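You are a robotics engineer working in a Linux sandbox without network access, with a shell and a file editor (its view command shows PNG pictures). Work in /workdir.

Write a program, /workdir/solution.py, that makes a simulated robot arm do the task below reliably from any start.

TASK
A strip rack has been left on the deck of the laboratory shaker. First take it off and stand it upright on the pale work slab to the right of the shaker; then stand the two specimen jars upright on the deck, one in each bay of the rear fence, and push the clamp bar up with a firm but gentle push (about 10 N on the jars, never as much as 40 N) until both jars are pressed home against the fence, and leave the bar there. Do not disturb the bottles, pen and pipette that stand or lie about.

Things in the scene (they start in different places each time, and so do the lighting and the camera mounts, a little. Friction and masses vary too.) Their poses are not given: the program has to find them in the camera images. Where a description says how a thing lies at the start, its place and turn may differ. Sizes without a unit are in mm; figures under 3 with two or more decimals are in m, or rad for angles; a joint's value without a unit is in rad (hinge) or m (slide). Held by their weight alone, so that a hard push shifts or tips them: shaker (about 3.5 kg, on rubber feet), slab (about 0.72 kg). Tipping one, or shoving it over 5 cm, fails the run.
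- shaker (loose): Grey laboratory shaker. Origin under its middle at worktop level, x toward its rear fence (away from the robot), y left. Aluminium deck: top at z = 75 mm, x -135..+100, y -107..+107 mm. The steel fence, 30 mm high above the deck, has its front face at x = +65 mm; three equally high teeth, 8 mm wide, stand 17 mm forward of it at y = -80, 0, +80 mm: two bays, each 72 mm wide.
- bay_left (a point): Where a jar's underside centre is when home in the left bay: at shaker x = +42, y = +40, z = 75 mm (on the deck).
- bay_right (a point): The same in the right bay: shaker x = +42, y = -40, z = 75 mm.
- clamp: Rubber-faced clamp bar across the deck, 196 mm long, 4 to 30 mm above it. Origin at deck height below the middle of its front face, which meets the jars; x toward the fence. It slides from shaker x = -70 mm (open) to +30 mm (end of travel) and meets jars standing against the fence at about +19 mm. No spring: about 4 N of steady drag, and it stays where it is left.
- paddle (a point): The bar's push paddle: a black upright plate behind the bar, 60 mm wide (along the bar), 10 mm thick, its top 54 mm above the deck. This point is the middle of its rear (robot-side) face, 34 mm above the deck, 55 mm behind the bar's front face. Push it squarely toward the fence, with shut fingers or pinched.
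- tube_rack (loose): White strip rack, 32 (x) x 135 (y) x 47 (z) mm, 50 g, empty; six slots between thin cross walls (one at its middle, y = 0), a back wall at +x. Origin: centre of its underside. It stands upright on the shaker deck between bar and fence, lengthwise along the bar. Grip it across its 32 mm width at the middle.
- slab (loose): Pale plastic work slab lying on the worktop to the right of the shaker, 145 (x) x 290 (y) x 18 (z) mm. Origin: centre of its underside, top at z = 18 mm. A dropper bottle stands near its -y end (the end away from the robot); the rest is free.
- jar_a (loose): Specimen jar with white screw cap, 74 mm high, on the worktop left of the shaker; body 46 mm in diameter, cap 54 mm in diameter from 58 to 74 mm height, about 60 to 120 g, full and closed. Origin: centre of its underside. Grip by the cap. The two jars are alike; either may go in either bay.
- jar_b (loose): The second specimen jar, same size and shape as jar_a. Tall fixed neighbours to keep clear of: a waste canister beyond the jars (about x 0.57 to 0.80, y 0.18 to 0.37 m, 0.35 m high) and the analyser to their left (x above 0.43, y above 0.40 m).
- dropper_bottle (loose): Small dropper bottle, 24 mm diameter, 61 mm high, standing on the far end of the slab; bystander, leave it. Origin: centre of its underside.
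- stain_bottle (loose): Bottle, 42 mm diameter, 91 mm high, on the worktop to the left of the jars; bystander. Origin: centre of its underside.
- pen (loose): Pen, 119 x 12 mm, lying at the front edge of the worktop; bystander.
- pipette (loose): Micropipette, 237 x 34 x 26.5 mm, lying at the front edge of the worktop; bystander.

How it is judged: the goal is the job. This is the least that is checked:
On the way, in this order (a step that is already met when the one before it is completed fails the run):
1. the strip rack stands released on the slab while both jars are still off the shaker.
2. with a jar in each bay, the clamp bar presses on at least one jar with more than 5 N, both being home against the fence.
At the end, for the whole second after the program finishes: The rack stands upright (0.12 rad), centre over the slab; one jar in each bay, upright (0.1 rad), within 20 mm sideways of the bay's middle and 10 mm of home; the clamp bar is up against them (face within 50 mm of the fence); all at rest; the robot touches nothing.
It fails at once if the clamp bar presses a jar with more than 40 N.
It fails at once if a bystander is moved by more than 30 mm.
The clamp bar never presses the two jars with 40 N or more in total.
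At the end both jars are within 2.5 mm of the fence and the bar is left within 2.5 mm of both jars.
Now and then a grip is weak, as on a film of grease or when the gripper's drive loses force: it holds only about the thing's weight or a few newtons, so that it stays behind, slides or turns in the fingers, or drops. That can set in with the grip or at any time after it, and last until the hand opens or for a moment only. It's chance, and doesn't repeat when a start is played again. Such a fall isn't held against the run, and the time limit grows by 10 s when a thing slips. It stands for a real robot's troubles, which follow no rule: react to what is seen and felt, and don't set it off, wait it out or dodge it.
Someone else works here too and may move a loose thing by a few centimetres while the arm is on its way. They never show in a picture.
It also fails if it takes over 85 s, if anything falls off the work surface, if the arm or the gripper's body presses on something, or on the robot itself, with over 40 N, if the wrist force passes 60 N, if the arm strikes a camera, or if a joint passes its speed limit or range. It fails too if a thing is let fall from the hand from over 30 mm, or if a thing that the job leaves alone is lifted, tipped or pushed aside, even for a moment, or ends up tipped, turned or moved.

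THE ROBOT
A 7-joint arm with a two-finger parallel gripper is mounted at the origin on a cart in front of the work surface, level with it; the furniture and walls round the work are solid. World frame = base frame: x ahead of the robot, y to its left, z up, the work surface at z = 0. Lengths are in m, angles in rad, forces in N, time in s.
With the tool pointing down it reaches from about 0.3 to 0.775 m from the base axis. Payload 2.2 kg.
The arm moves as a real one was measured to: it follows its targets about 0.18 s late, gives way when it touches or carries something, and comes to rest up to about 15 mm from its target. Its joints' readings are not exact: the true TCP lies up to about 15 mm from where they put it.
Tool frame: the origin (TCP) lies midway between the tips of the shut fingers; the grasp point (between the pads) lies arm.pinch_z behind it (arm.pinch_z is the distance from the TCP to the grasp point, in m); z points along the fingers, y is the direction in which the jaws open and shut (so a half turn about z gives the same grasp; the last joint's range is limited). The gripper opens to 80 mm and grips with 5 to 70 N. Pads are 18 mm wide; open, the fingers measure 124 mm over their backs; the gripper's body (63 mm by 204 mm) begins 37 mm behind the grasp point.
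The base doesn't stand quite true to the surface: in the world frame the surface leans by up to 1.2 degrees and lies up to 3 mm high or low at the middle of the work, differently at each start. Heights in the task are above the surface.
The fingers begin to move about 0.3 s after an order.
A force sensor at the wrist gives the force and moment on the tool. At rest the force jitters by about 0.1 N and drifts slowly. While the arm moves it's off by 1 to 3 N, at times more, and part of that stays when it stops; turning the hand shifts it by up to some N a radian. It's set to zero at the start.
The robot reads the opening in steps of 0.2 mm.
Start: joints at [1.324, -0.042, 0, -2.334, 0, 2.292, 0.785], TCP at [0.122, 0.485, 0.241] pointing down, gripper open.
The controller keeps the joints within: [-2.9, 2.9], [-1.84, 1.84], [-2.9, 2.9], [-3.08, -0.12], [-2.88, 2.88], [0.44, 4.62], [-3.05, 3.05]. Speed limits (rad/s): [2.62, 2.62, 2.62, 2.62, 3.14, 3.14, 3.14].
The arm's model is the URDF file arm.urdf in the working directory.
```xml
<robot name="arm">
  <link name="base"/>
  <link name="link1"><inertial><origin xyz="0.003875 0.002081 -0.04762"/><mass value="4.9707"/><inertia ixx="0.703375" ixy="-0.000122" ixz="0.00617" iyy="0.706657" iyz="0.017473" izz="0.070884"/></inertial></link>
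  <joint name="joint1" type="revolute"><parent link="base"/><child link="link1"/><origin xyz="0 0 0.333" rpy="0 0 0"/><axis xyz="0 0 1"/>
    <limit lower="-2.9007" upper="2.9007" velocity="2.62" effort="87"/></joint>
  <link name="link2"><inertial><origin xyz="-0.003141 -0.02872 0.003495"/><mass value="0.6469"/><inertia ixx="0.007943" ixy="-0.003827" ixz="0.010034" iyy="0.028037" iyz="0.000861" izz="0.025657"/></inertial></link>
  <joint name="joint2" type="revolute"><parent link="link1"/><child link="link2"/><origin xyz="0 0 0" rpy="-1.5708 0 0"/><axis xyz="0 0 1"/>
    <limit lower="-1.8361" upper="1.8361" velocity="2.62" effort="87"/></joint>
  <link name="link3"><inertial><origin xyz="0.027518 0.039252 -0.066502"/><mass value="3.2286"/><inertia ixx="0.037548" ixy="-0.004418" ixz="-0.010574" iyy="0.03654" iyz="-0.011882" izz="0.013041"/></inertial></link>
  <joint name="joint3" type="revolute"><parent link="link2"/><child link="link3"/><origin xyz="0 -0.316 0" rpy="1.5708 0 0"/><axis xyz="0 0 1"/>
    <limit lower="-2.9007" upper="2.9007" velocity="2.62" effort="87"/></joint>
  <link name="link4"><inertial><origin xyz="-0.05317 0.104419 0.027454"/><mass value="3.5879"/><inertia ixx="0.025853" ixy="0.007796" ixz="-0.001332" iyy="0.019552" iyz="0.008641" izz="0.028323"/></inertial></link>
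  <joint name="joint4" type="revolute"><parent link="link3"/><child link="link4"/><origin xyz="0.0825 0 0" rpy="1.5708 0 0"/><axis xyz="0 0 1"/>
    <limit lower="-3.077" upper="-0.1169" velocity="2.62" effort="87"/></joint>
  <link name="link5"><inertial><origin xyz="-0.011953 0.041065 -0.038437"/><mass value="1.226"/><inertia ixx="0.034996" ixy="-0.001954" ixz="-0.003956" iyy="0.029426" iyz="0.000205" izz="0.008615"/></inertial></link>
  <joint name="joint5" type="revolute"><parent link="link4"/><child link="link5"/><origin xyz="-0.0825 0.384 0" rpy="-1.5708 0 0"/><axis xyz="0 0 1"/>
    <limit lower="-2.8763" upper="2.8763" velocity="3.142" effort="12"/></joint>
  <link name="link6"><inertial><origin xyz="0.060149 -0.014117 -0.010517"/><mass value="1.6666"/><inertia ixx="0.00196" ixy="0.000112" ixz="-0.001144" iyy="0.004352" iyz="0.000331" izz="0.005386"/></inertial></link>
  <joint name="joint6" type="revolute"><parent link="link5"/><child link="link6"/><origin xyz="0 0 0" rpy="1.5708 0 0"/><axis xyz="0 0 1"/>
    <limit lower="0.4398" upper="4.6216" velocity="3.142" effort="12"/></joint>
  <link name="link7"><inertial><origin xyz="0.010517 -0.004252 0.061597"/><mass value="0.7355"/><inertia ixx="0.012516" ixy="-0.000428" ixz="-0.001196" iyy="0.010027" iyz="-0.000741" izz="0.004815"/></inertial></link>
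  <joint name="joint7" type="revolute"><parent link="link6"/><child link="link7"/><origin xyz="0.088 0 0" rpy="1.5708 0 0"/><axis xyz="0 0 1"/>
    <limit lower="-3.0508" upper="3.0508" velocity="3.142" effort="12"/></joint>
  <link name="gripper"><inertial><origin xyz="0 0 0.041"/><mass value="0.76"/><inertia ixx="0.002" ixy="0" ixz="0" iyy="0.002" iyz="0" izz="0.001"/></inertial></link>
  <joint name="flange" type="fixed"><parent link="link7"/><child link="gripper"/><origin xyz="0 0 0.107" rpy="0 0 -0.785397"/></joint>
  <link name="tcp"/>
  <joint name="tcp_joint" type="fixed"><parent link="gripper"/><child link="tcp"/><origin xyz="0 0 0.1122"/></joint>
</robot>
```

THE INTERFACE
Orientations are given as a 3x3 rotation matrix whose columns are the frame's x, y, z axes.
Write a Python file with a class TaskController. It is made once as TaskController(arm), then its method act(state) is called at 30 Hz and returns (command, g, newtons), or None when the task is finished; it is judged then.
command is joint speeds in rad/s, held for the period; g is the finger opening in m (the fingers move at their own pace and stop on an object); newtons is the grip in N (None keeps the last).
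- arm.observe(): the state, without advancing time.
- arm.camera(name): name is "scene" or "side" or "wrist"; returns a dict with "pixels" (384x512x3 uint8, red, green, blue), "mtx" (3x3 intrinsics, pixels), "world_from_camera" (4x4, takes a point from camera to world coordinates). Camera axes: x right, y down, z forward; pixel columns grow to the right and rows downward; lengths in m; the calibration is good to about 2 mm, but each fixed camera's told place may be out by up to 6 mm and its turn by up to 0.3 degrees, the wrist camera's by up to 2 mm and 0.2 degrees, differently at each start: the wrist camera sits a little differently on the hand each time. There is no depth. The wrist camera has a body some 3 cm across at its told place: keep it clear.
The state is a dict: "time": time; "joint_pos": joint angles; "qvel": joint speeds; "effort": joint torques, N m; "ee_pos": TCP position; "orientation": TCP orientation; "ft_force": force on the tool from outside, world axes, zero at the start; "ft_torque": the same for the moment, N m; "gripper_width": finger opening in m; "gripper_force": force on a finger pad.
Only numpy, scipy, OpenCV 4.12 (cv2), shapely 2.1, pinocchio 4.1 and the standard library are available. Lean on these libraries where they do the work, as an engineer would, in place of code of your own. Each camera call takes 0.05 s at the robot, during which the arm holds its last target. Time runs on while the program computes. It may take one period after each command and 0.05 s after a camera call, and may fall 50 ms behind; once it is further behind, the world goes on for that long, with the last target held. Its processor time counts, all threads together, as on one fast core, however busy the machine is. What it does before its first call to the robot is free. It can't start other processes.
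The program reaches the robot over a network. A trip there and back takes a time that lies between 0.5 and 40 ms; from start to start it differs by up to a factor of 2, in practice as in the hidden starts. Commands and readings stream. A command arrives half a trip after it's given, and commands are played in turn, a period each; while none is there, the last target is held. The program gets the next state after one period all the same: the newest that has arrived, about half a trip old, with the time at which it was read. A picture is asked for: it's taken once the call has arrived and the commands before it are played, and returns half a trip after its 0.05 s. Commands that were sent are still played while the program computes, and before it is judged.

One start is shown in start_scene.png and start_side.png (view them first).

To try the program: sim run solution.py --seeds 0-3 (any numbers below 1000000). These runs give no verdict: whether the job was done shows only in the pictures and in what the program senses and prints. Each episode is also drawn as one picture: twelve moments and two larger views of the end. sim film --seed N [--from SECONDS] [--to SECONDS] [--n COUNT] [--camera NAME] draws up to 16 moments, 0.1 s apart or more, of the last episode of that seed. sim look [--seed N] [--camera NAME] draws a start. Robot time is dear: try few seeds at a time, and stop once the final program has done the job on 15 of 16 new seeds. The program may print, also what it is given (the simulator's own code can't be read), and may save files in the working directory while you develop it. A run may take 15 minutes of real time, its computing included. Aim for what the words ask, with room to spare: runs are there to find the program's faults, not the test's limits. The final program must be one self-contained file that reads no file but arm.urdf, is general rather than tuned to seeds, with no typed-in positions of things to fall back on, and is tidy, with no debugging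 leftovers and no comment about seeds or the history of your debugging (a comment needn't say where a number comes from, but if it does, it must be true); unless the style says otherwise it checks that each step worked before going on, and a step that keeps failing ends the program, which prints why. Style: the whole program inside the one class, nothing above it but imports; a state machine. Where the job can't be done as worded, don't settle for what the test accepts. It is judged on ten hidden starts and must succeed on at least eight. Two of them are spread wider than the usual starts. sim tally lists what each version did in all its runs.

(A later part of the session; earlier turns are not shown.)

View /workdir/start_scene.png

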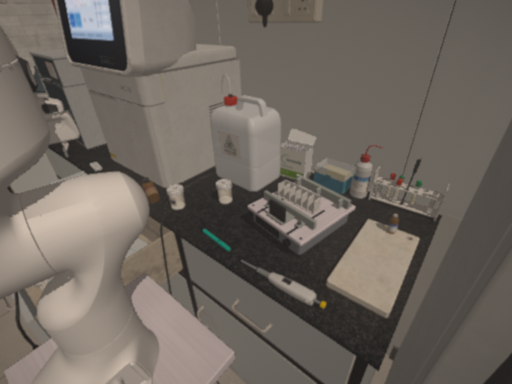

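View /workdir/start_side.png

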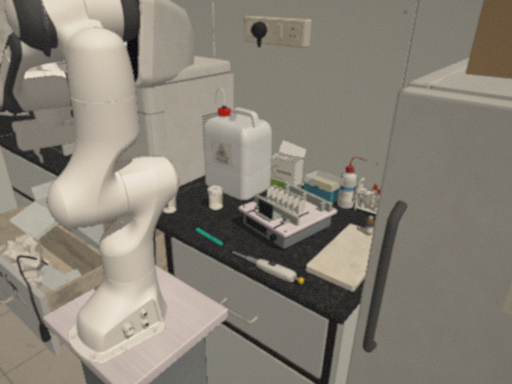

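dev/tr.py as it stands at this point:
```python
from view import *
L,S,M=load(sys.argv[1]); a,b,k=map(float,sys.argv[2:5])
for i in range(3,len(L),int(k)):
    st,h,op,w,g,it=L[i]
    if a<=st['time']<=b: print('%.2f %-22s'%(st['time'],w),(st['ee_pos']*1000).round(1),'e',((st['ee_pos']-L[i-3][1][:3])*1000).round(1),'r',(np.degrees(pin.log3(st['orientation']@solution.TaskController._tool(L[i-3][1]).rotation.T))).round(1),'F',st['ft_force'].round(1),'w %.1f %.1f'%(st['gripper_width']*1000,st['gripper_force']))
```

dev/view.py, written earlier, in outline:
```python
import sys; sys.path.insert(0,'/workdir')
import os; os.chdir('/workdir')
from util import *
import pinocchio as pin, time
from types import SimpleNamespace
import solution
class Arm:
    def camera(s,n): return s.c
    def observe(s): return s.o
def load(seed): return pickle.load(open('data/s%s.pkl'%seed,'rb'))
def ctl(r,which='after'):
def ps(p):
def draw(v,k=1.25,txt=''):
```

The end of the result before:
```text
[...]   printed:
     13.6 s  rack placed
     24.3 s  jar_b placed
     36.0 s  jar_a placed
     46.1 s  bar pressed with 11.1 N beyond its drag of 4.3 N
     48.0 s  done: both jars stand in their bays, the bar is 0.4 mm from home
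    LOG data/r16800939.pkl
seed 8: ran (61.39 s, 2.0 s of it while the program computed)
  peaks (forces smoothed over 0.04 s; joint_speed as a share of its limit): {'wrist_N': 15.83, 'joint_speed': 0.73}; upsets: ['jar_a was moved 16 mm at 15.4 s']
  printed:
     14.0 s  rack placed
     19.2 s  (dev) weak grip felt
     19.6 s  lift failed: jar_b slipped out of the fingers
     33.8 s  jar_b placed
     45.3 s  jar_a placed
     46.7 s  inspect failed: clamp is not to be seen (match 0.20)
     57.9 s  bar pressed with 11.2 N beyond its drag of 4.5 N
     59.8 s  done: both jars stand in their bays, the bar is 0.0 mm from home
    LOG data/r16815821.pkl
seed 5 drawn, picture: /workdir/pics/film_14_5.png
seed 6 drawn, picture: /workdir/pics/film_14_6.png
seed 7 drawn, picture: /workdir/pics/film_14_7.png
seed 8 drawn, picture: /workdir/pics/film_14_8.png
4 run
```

```bash
cd /workdir/dev; python3 view.py 6 "[12,13,14]"; cp ../pics/o.png ../pics/m.png; python3 view.py 5 "[0,5,8,9,10,11]"; python3 tr.py 5 25.5 31 4; cd ..;  f=$(sim film --seed 5 --from 26.5 --to 30.6 --n 8 --camera scene | grep -o '/workdir.*png'); cp $f pics/f.png
```

View /workdir/pics/o.png

View /workdir/pics/f.png

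View /workdir/pics/m.png

```text
12 36.6 _place jar_b w=72.2 [682.3 -23.5 201.4] [179.9  -0.  147.4]
     shaker [0.96 0.96 0.95 0.95] [654.7 -69.1  10.5] [-0.9 -0.5  4.5]
     jar_b [0.84 0.84 0.84 0.84] [687.5 -24.7  82.8] [  2.6  -1.2 -90.3]
13 37.8 _view_deck clamp w=80.1 [672.3 -63.6 250.1] [-179.9   -0.  -175.5]
     shaker [0.93 0.93 0.93] [654.9 -71.3   8.5] [-1.3 -0.6  4.2]
     clamp [0.15 0.22 0.19] [598.6 -72.7  83. ] [-1.3 -0.6  4.2]
14 39.8 _survey clamp w=80.1 [439.6  -0.3 549.3] [-179.8   -0.1 -179.9]
     shaker [0.73] [657.8 -79.3  17.6] [-0.4 -0.4  3.5]
     clamp [0.87 0.82] [601.7 -81.2  92.2] [-0.4 -0.4  3.5]
     slab [0.64] [ 599.2 -296.5   14.3] [-0.2 -0.  86. ]
     rack [0.78 0.72] [ 564.7 -296.2   32.4] [-0.2 -0.1 -4.6]
     jar_a [0.87 0.83] [687.6 -35.   91.9] [-0.5 -0.5  3.5]
     jar_b [0.83] [ 692.1 -119.2   94.2] [-0.4 -0.5  3.5]
0 2.9 _survey None w=80.1 [439.3   0.1 549.2] [-179.9   -0.1  180. ]
     shaker [0.82] [615.3 -61.1   9. ] [ 0.1 -1.1 -5.4]
     clamp [0.87 0.84] [545.1 -53.2  82.8] [ 0.1 -1.1 -5.4]
     slab [0.7] [ 608.  -271.    -0.7] [-0.1 -0.1 88.4]
     rack [0.73 0.72 0.6  0.43] [616.3 -22.4  83.3] [ 0.  -1.   0.3]
     jar_a [0.8  0.83] [494.5 189.3  -1.3] [-0.1 -0.2 -0. ]
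     jar_b [0.8] [560.9 318.4  -2.1] [-0.  -0.4 -0. ]
5 16.0 _approach jar_a w=80.1 [494.5 187.9 106.1] [-179.9   -0.1  165. ]
     jar_a [0.19 0.93 0.93 0.93] [487.4 207.5   4.1] [ 0.2 -1.2  0.1]
     jar_b [0.69] [560.9 318.4  -2.1] [-0.  -0.4 -0. ]
8 24.7 _place jar_a w=72.2 [641.7 -93.4 193. ] [179.9   0.  165.1]
     shaker [0.96 0.96 0.96] [611.  -50.9   0.9] [-0.4 -1.3 -4.5]
     jar_a [0.93 0.93 0.93 0.93] [643.1 -93.1  75.8] [-0.1 -1.9  0.1]
9 26.7 _approach jar_b w=80.1 [561.1 316.6 105.6] [-179.9    0.2 -179.9]
     jar_b [0.16 0.85 0.85] [551.  334.9   8. ] [-0.2 -1.1  0. ]
10 34.0 _survey jar_b w=80.1 [441.8   1.7 547.8] [-179.7   -0.3 -179.8]
     shaker [0.77] [615.3 -61.    9.1] [ 0.1 -1.1 -5.4]
     clamp [0.87 0.83] [545.2 -53.1  82.8] [ 0.1 -1.1 -5.4]
     slab [0.7] [ 608.4 -270.9   -0.6] [-0.  -0.1 88.3]
     rack [0.79 0.49] [ 574.2 -271.    20.3] [-0.1 -0.  -2. ]
     jar_a [0.82 0.88] [ 645.7 -104.    84.6] [ 0.1 -1.1 -5.4]
     jar_b [0.82] [560.4 318.   -1. ] [-0.  -0.3  0. ]
11 36.3 _approach jar_b w=80.1 [560.5 317.1 108.4] [179.9  -0.1 180. ]
     jar_b [0.17 0.8  0.8 ] [551.1 334.8   8. ] [-0.3 -1.2 -0. ]
25.53 _approach/_travel      [514.9 -18.9 167.6] e [-0.8  0.3  1.7] r [0.1 0.1 0.3] F [-1.6 -1.5  0. ] w 80.1 0.0
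25.67 _approach/_travel      [485.6  31.1 154.2] e [-1.5  0.7  0.6] r [0.1 0.1 0.2] F [ 0.4 -1.   0.4] w 80.1 0.0
25.80 _approach/_travel      [475.   92.3 140.1] e [-2.7  0.3 -0.7] r [0.1 0.1 0.2] F [-1.  -2.  -0.2] w 80.1 0.0
25.93 _approach/_travel      [486.8 157.6 127.4] e [-0.9 -1.6 -1.4] r [ 0.2 -0.1  0. ] F [-2.7 -0.2 -0.8] w 80.1 0.0
26.07 _approach/_travel      [514.1 220.5 119. ] e [ 3.9 -2.4  0.3] r [ 0.3 -0.4 -0.1] F [-1.1 -0.4  1. ] w 80.1 0.0
26.20 _approach/_travel      [538.3 272.9 112.4] e [ 3.5 -0.6  1.1] r [ 0.3 -0.1  0. ] F [0.1 1.7 0.7] w 80.1 0.0
26.33 _approach/_travel      [552.9 306.9 107.2] e [0.5 2.  0.3] r [ 0.2 -0.1  0.1] F [1.  1.8 0.1] w 80.1 0.0
26.47 _approach/_travel      [558.5 316.7 104.5] e [-1.2 -0.6 -0.8] r [-0.1  0.   0.1] F [ 0.2 -0.6 -1.4] w 80.1 0.0
26.60 _approach/_look        [560.6 315.4 105. ] e [ 0.1 -3.  -0.1] r [-0.1 -0.1 -0.1] F [ 0.2 -0.9 -0.3] w 80.1 0.0
26.78 _grasp/_move           [561.1 317.  105.7] e [ 0.6 -1.5  0.6] r [-0.1 -0.1  0.1] F [-0.1 -3.   0.7] w 80.1 0.0
26.92 _grasp/_move           [560.3 317.  104.6] e [ 1.5 -4.1  0.3] r [-0.2  0.   0.6] F [-2.  -8.7  1.5] w 80.1 0.0
27.05 _grasp/_move           [557.1 316.4 100.9] e [  2.6 -11.4  -1.5] r [-0.5  0.3  0.3] F [ -1.5 -13.2   1.2] w 80.1 0.0
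27.18 _grasp/_move           [552.  316.8  97.2] e [  1.3 -17.   -3.4] r [-0.9  0.7 -0.5] F [ -3.8 -16.8   3.3] w 80.1 0.0
27.32 _grasp/_settle         [550.8 317.1  96.4] e [  1.  -18.1  -3.7] r [-1.   0.8 -0.6] F [ -1.2 -17.6  -1.7] w 80.1 0.0
27.45 _grasp/_settle         [550.8 317.3  96.4] e [  1.1 -17.9  -3.7] r [-1.   0.8 -0.6] F [ -1.5 -21.2  -1.5] w 80.1 0.0
27.58 _grasp/_settle         [550.8 317.4  96.4] e [  1.1 -17.8  -3.7] r [-1.   0.7 -0.6] F [ -2.  -23.6  -1.5] w 80.1 0.0
27.72 _grasp/_settle         [550.9 317.5  96.5] e [  1.1 -17.7  -3.7] r [-1.   0.7 -0.6] F [ -3.  -24.4  -1.8] w 80.1 0.0
27.85 _grasp/_settle         [550.9 317.5  96.5] e [  1.2 -17.7  -3.7] r [-1.   0.7 -0.6] F [ -3.8 -25.1  -2. ] w 80.1 0.0
27.98 _grasp/_settle         [551.  317.5  96.5] e [  1.3 -17.7  -3.6] r [-1.   0.7 -0.6] F [ -4.5 -25.8  -2.2] w 80.1 0.0
28.12 _grasp/_move           [551.1 317.6  96.6] e [  1.4 -17.7  -3.6] r [-1.   0.7 -0.5] F [ -5.5 -26.4  -2.5] w 80.1 0.0
28.25 _grasp/_move           [551.4 317.6  96.3] e [  1.7 -17.6  -1.8] r [-0.9  0.6 -0.5] F [ -7.5 -29.7   2.3] w 80.1 0.0
28.38 _recover/_settle       [554.2 318.1  94. ] e [  4.4 -17.2   4.9] r [-0.6 -0.  -0.6] F [ -5.  -30.1   5.9] w 80.1 0.0
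28.52 _recover/_settle       [557.3 318.6  89. ] e [  7.5 -16.6   6.3] r [-0.3 -0.7 -0.8] F [ -2.5 -28.3   4.4] w 80.1 0.0
28.65 _recover/_settle       [557.7 318.6  87.9] e [  8.  -16.6   5.3] r [-0.3 -0.7 -0.8] F [ -3.8 -29.2   6.5] w 80.1 0.0
28.78 _recover/_settle       [557.8 318.6  87.8] e [  8.  -16.6   5.2] r [-0.3 -0.7 -0.8] F [ -3.9 -29.5   7. ] w 80.1 0.0
28.92 _recover/_settle       [557.8 318.6  87.7] e [  8.1 -16.6   5.1] r [-0.3 -0.7 -0.8] F [ -4.2 -30.    7.6] w 80.1 0.0
29.05 _recover/_settle       [558.  318.6  87.3] e [  8.3 -16.6   4.7] r [-0.4 -0.6 -0.8] F [ -4.1 -29.9   7.3] w 80.1 0.0
29.18 _recover/_move         [558.5 318.7  86.3] e [  8.7 -16.6   3.7] r [-0.4 -0.6 -0.8] F [ -4.4 -30.4   7.5] w 80.1 0.0
29.32 _recover/_move         [558.9 318.7  85.5] e [  9.1 -16.5   2.5] r [-0.4 -0.6 -0.8] F [ -2.6 -29.1   5.4] w 80.1 0.0
29.45 _recover/_move         [558.6 318.5  86.1] e [  8.8 -16.8  -3.5] r [-0.6 -0.3 -0.9] F [  3.2 -23.5  -5.1] w 80.1 0.0
29.58 _recover/_move         [557.1 318.1  89.7] e [  7.4 -17.1 -15.7] r [-0.8  0.1 -0.9] F [  1.5 -23.9  -7.8] w 80.1 0.0
29.72 _recover/_move         [555.5 317.4 105.4] e [  5.7 -17.8 -19.1] r [-1.1  0.7 -0.9] F [ -1.  -26.7  -9.4] w 80.1 0.0
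29.85 _recover/_move         [555.9 316.8 128.2] e [  6.2 -18.5 -10.1] r [-1.1  0.6 -1. ] F [ -0.6 -27.8  -7.3] w 80.1 0.0
29.98 _survey/_travel        [557.  316.6 140.6] e [  7.3 -18.6  -2. ] r [-0.9  0.3 -1.1] F [ -2.2 -29.5  -4.7] w 80.1 0.0
30.12 _survey/_travel        [557.  316.6 141.9] e [  8.1 -17.9  -1.3] r [-0.8  0.2 -1.1] F [  4.4 -22.9  -6.1] w 80.1 0.0
30.25 _survey/_travel        [552.5 316.7 147.1] e [11.6 -9.8 -1.8] r [-0.1 -0.8 -0.7] F [  4.6 -12.5  -3.2] w 80.1 0.0
30.38 _recover/_settle       [527.7 316.  168.3] e [ 7.7 10.4  4.2] r [ 1.  -1.2  0.6] F [-0.   1.7 -1.2] w 80.1 0.0
30.52 _recover/_settle       [491.5 303.1 197.2] e [-44.5 -13.3  36. ] r [ 1.  -0.6  1.5] F [-5.7 -1.8  2.5] w 80.1 0.0
30.65 _recover/_settle       [499.8 306.  197. ] e [-36.2 -10.5  35.8] r [ 0.7 -0.2  1.3] F [-3.7 -0.7  3. ] w 80.1 0.0
30.78 _recover/_settle       [544.8 316.3 166.2] e [ 8.7 -0.2  5. ] r [ 0.5 -0.8  0.2] F [ 1.5 -8.8  2.8] w 80.1 0.0
30.92 _recover/_settle       [560.  316.2 129.9] e [ 23.9  -0.3 -31.3] r [-0.4  0.4  0.3] F [  0.6 -10.9  -1.8] w 80.1 0.0
```

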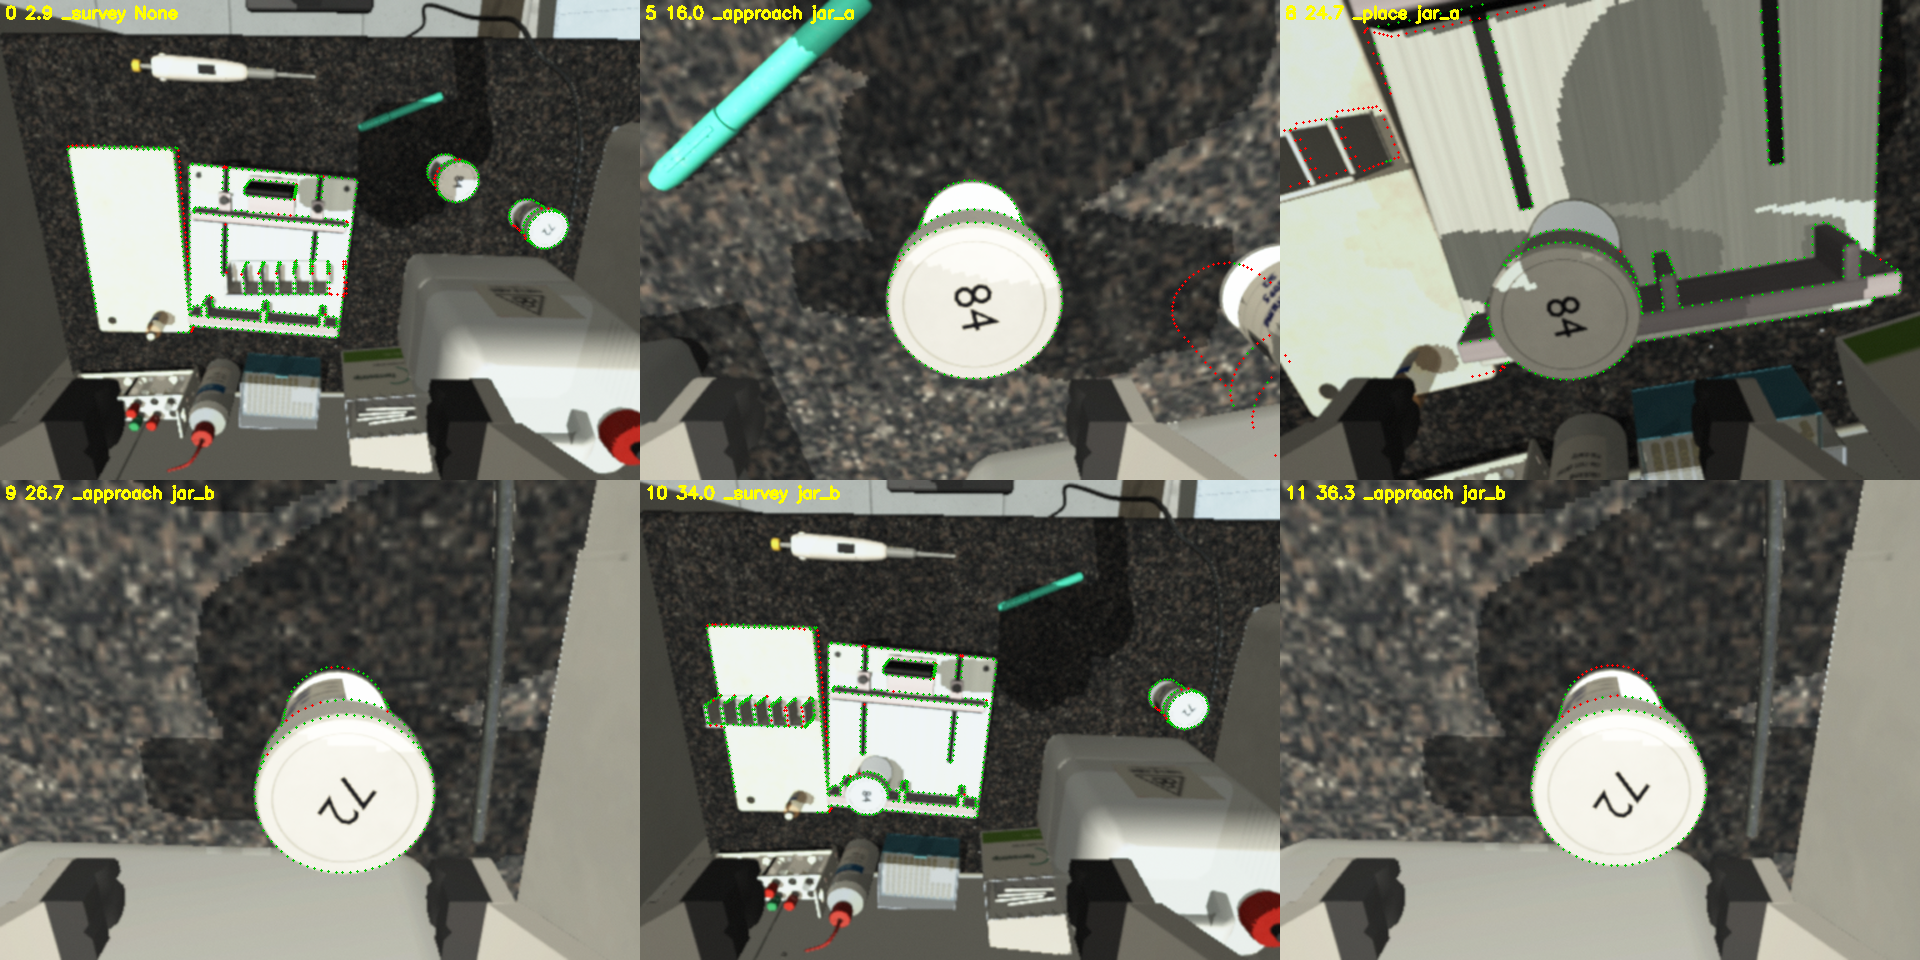

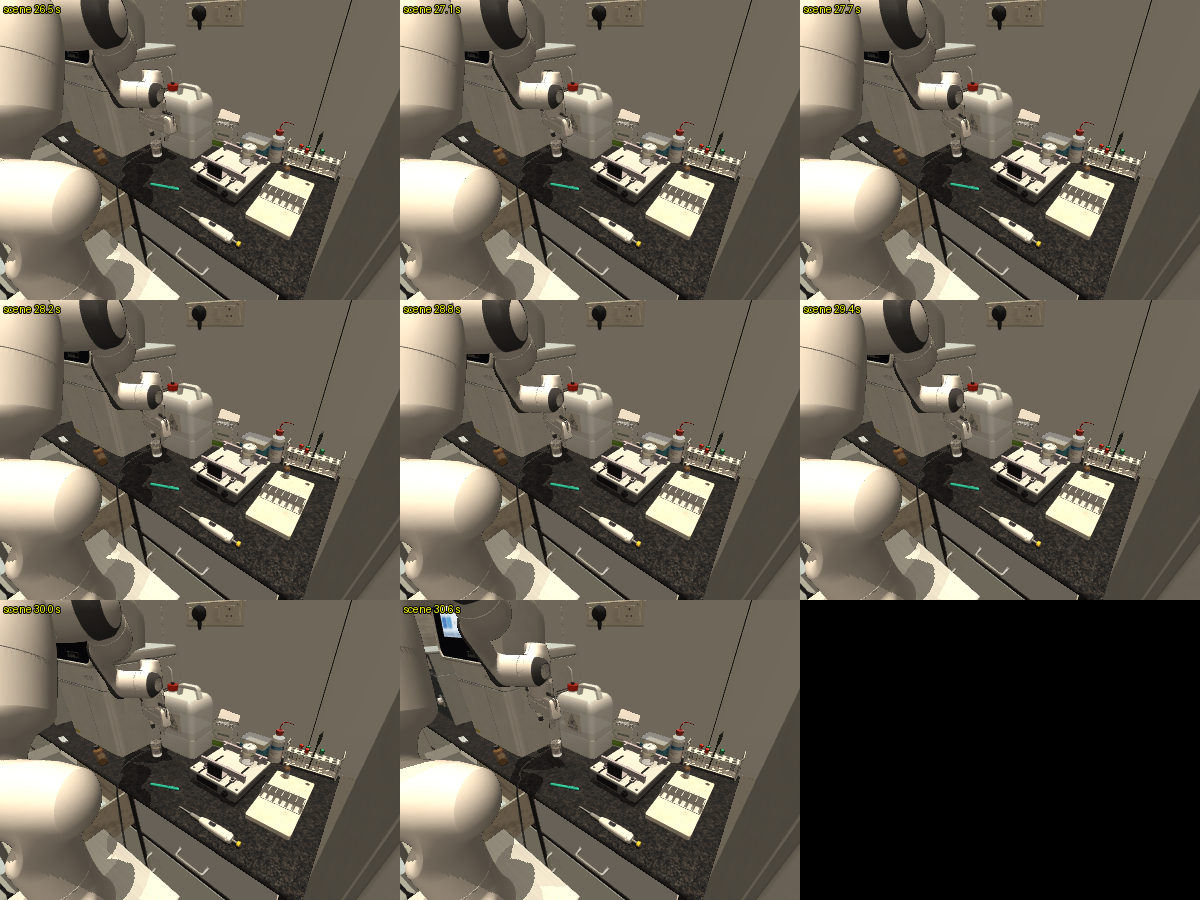

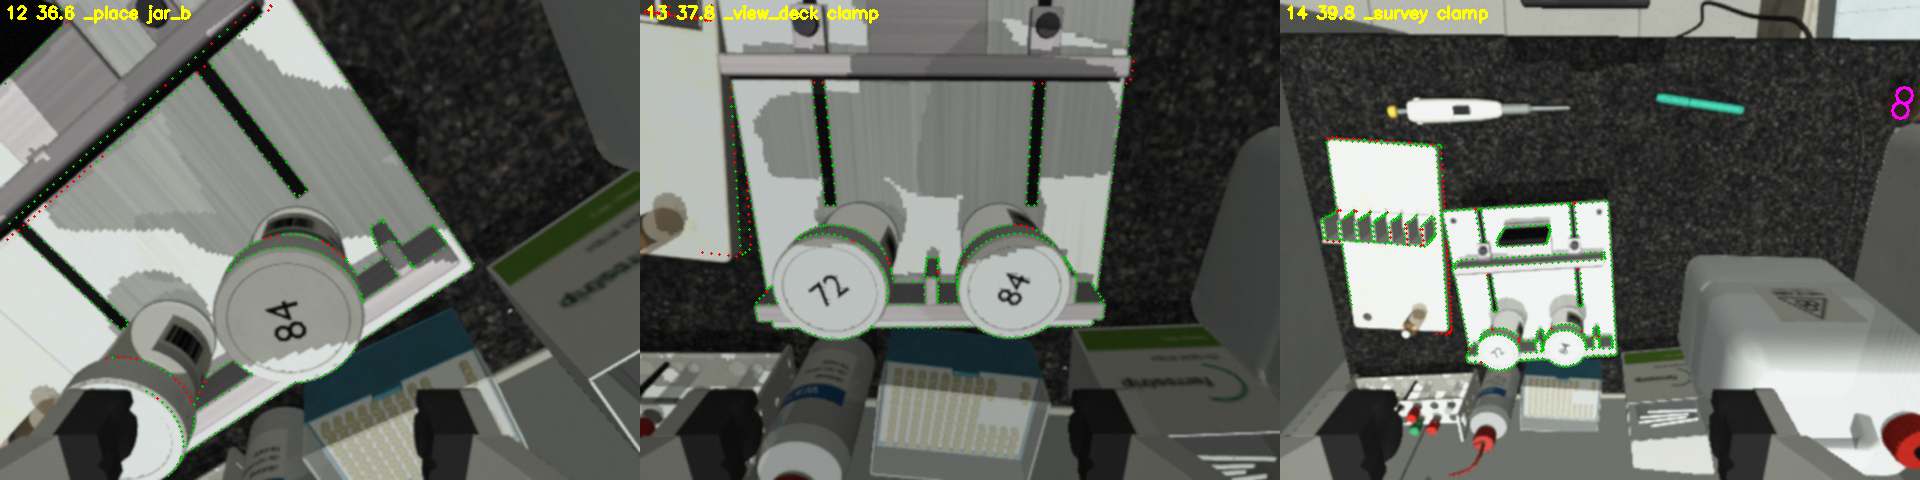

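```bash
cd /workdir; cat solution.py > dev/p2.py; cat >> dev/p2.py <<'E'
_B=TaskController
class TaskController(_B):
    def act(s,st):
        import pickle,time
        pickle.dump((s.arm.camera('scene'),st),open('data/sc_%d.pkl'%(time.time()*1e6%1e10),'wb'))
E
sim run dev/p2.py --seeds 20-59 | tail -1
cat solution.py > dev/p3.py; cat >> dev/p3.py <<'E'
_B=TaskController
class TaskController(_B):
    def _choose(s):
        print({k:(p.translation*1000).round() for k,p in s.poses.items()})
        R=np.radians
        for p,yaw,tilt,d in (((.52,.30,.13),180,0,(0,1,0)),((.49,.31,.13),225,0,(0,1,0)),((.49,.32,.14),225,-.6,(0,1,0)),
                             ((.52,.29,.14),225,-.6,(1,0,0)),((.50,.29,.13),225,0,(1,0,0)),((.55,.28,.10),180,0,(1,0,0)),
                             ((.67,.06,.17),180,0,(0,1,0)),((.67,.09,.17),90,0,None),((.52,-.28,.14),180,0,(0,-1,0))):
            if d is None: continue
            h=np.r_[p,R(yaw),tilt]; d=np.array(d,float)
            yield from s._travel(h); yield from s._settle(.002)
            w=s._force_watch(-d,2.5)
            hit=yield from s._creep(d,.06,lambda:w() or (s.hand[:3]-s.state['ee_pos'])@d>.009)
            print(p,yaw,tilt,d,hit,(s.state['ee_pos']*1000).round(1),s.state['ft_force'].round(1),s.state['ft_torque'].round(2))
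            yield from s._move(h)
E
sim run dev/p3.py --seeds 11
cd dev; cat > dist.py <<'E'
from view import *
import glob
rows=[]
for f in sorted(glob.glob('data/sc_*')):
    c,o=pickle.load(open(f,'rb')); v=ctl(dict(c=c,o=o,item=None,after={})); F=v._frame; r=[]
    for n,g,s,t in(('shaker',[F((.6,-.03,0))],.15,.6),('slab',[F((.55,-.28,0),1.57)],.1,.4),*((j,[F((x,y,0)) for x in(.4,.52) for y in(.2,.32)],.07,0) for j in v.JARS)):
        sc,p=v._search(n,g,s,t,6); v.poses[n]=p; r+=[sc,*p.translation[:2],v._heading(p)]
    rows.append(r)
R=np.array(rows); print(R[:,[0,1,2,3,5,6,7,8,9,10,12,13,14]].round(2))
E
python3 dist.py
```

```text
40 run
seed 11: ran (42.09 s, 0.17 s of it while the program computed)
  peaks (forces smoothed over 0.04 s; joint_speed as a share of its limit): {'wrist_N': 21.77, 'joint_speed': 0.9}
  printed:
    {'shaker': array([627., -62.,  12.]), 'clamp': array([559., -47.,  85.]), 'slab': array([ 584., -304.,    7.]), 'rack': array([621., -73.,  87.]), 'jar_a': array([434., 211.,  -4.]), 'jar_b': array([393., 300.,  -7.])}
    (0.52, 0.3, 0.13) 180 0 [0. 1. 0.] True [520.1 321.3 129.3] [-0.6 -2.8  0.8] [-0.52  0.05  0.08]
    (0.49, 0.31, 0.13) 225 0 [0. 1. 0.] True [489.6 339.3 129.7] [-0.3 -2.6  0.6] [-0.4   0.03  0.21]
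    (0.49, 0.32, 0.14) 225 -0.6 [0. 1. 0.] True [488.8 351.6 140.4] [ 0.3 -0.2  0.3] [-0.67  0.56 -0.01]
    (0.52, 0.29, 0.14) 225 -0.6 [1. 0. 0.] False [574.7 289.3 140.6] [ 0.1 -0.4  0.1] [-0.67  0.56 -0.01]
    (0.5, 0.29, 0.13) 225 0 [1. 0. 0.] True [524.5 290.  131.6] [-2.8  0.2  0.7] [-0.1   0.32 -0.17]
    (0.55, 0.28, 0.1) 180 0 [1. 0. 0.] True [560.  280.3  99.6] [-2.7 -0.6  0.6] [-0.11  0.08 -0.04]
    (0.67, 0.06, 0.17) 180 0 [0. 1. 0.] True [671.   57.3 169.5] [-1.1 -7.2  1. ] [-1.16  0.16  0.14]
    (0.52, -0.28, 0.14) 180 0 [ 0. -1.  0.] False [ 521. -335.  140.] [-0.1  0.1  0.6] [-0.11 -0.01 -0.  ]
seed 11 drawn, picture: /workdir/pics/film_55_11.png
1 run
[[ 0.54  0.62 -0.01 -0.08  0.59 -0.25  1.57  0.64  0.38  0.32  0.57  0.54  0.33]
 [ 0.65  0.61 -0.07  0.07  0.61 -0.29  1.57  0.86  0.38  0.22  0.85  0.43  0.32]
 [ 0.72  0.63 -0.07  0.06  0.5  -0.29  1.59  0.82  0.46  0.16  0.79  0.38  0.33]
 [ 0.72  0.64 -0.07 -0.15  0.59 -0.28  1.55  0.82  0.37  0.32  0.79  0.47  0.25]
 [ 0.72  0.59  0.01 -0.12  0.51 -0.28  1.55  0.79  0.34  0.25  0.79  0.47  0.22]
 [ 0.73  0.61 -0.03 -0.02  0.62 -0.23  1.52  0.75  0.4   0.18  0.81  0.47  0.27]
 [ 0.73  0.62 -0.   -0.07  0.55 -0.29  1.61  0.81  0.46  0.23  0.78  0.37  0.32]
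 [ 0.66  0.59 -0.07  0.01  0.57 -0.3   1.54  0.9   0.42  0.29  0.75  0.53  0.22]
 [ 0.73  0.58 -0.06 -0.19  0.62 -0.28  1.61  0.83  0.4   0.27  0.78  0.45  0.34]
 [ 0.75  0.57 -0.04  0.04  0.55 -0.26  1.54  0.79  0.4   0.21  0.75  0.42  0.32]
 [ 0.73  0.58 -0.01 -0.13  0.55 -0.25  1.53  0.81  0.45  0.22  0.79  0.39  0.32]
 [ 0.71  0.61 -0.01  0.07  0.58 -0.28  1.62  0.8   0.37  0.32  0.8   0.4   0.15]
 [ 0.74  0.61  0.   -0.    0.62 -0.29  1.54  0.79  0.42  0.19  0.73  0.39  0.3 ]
 [ 0.63  0.64 -0.01 -0.11  0.5  -0.27  1.52  0.78  0.45  0.33  0.78  0.54  0.28]
 [ 0.76  0.56 -0.08  0.07  0.54 -0.29  1.61  0.76  0.42  0.21  0.77  0.45  0.32]
 [ 0.73  0.52 -0.08 -0.1   0.52 -0.28  1.53  0.82  0.37  0.28  0.8   0.48  0.2 ]
 [ 0.73  0.56 -0.02  0.14  0.52 -0.29  1.53  0.81  0.4   0.16  0.85  0.46  0.23]
 [ 0.74  0.55 -0.01 -0.14  0.55 -0.27  1.56  0.75  0.49  0.33  0.68  0.45  0.24]
 [ 0.75  0.55 -0.07  0.07  0.64 -0.3   1.55  0.75  0.45  0.29  0.79  0.53  0.34]
 [ 0.72  0.6  -0.03  0.12  0.65 -0.27  1.51  0.79  0.38  0.32  0.78  0.47  0.19]
 [ 0.72  0.63  0.02 -0.19  0.57 -0.22  1.59  0.87  0.37  0.29  0.81  0.52  0.24]
 [ 0.74  0.56 -0.01  0.02  0.51 -0.23  1.52  0.88  0.36  0.31  0.81  0.48  0.26]
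 [ 0.71  0.6  -0.01  0.06  0.48 -0.28  1.59  0.75  0.47  0.2   0.75  0.55  0.24]
 [ 0.7   0.64  0.    0.03  0.58 -0.22  1.52  0.88  0.48  0.22  0.83  0.4   0.29]
 [ 0.64  0.59 -0.    0.18  0.54 -0.3   1.55  0.87  0.37  0.31  0.84  0.4   0.17]
 [ 0.69  0.57 -0.03  0.13  0.55 -0.26  1.6   0.83  0.34  0.28  0.82  0.51  0.25]
 [ 0.76  0.53 -0.06  0.05  0.56 -0.28  1.6   0.83  0.38  0.2   0.79  0.5   0.15]
 [ 0.73  0.61 -0.05 -0.08  0.52 -0.28  1.59  0.83  0.43  0.23  0.78  0.38  0.33]
 [ 0.76  0.54 -0.08 -0.14  0.51 -0.29  1.58  0.82  0.44  0.27  0.78  0.54  0.16]
 [ 0.72  0.56 -0.02  0.07  0.49 -0.25  1.54  0.89  0.35  0.26  0.74  0.51  0.2 ]
 [ 0.7   0.62 -0.05 -0.2   0.58 -0.25  1.53  0.82  0.47  0.19  0.78  0.46  0.35]
 [ 0.75  0.58 -0.06  0.02  0.61 -0.27  1.56  0.8   0.44  0.32  0.75  0.54  0.25]
 [ 0.72  0.58  0.    0.17  0.61 -0.25  1.58  0.83  0.46  0.16  0.83  0.47  0.34]
 [ 0.59  0.61  0.01 -0.14  0.53 -0.22  1.62  0.8   0.46  0.25  0.79  0.45  0.34]
 [ 0.73  0.64 -0.03  0.05  0.64 -0.26  1.6   0.75  0.53  0.24  0.78  0.47  0.15]
 [ 0.74  0.61 -0.02  0.1   0.6  -0.24  1.53  0.82  0.44  0.17  0.79  0.43  0.29]
 [ 0.71  0.6  -0.05 -0.07  0.5  -0.3   1.62  0.8   0.37  0.29  0.8   0.45  0.33]
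 [ 0.62  0.62 -0.04  0.09  0.55 -0.28  1.62  0.85  0.4   0.27  0.75  0.53  0.25]
 [ 0.67  0.6  -0.05 -0.12  0.6  -0.28  1.62  0.8   0.46  0.25  0.79  0.39  0.28]
 [ 0.73  0.54 -0.05 -0.05  0.63 -0.27  1.53  0.77  0.42  0.24  0.74  0.5   0.27]]
```

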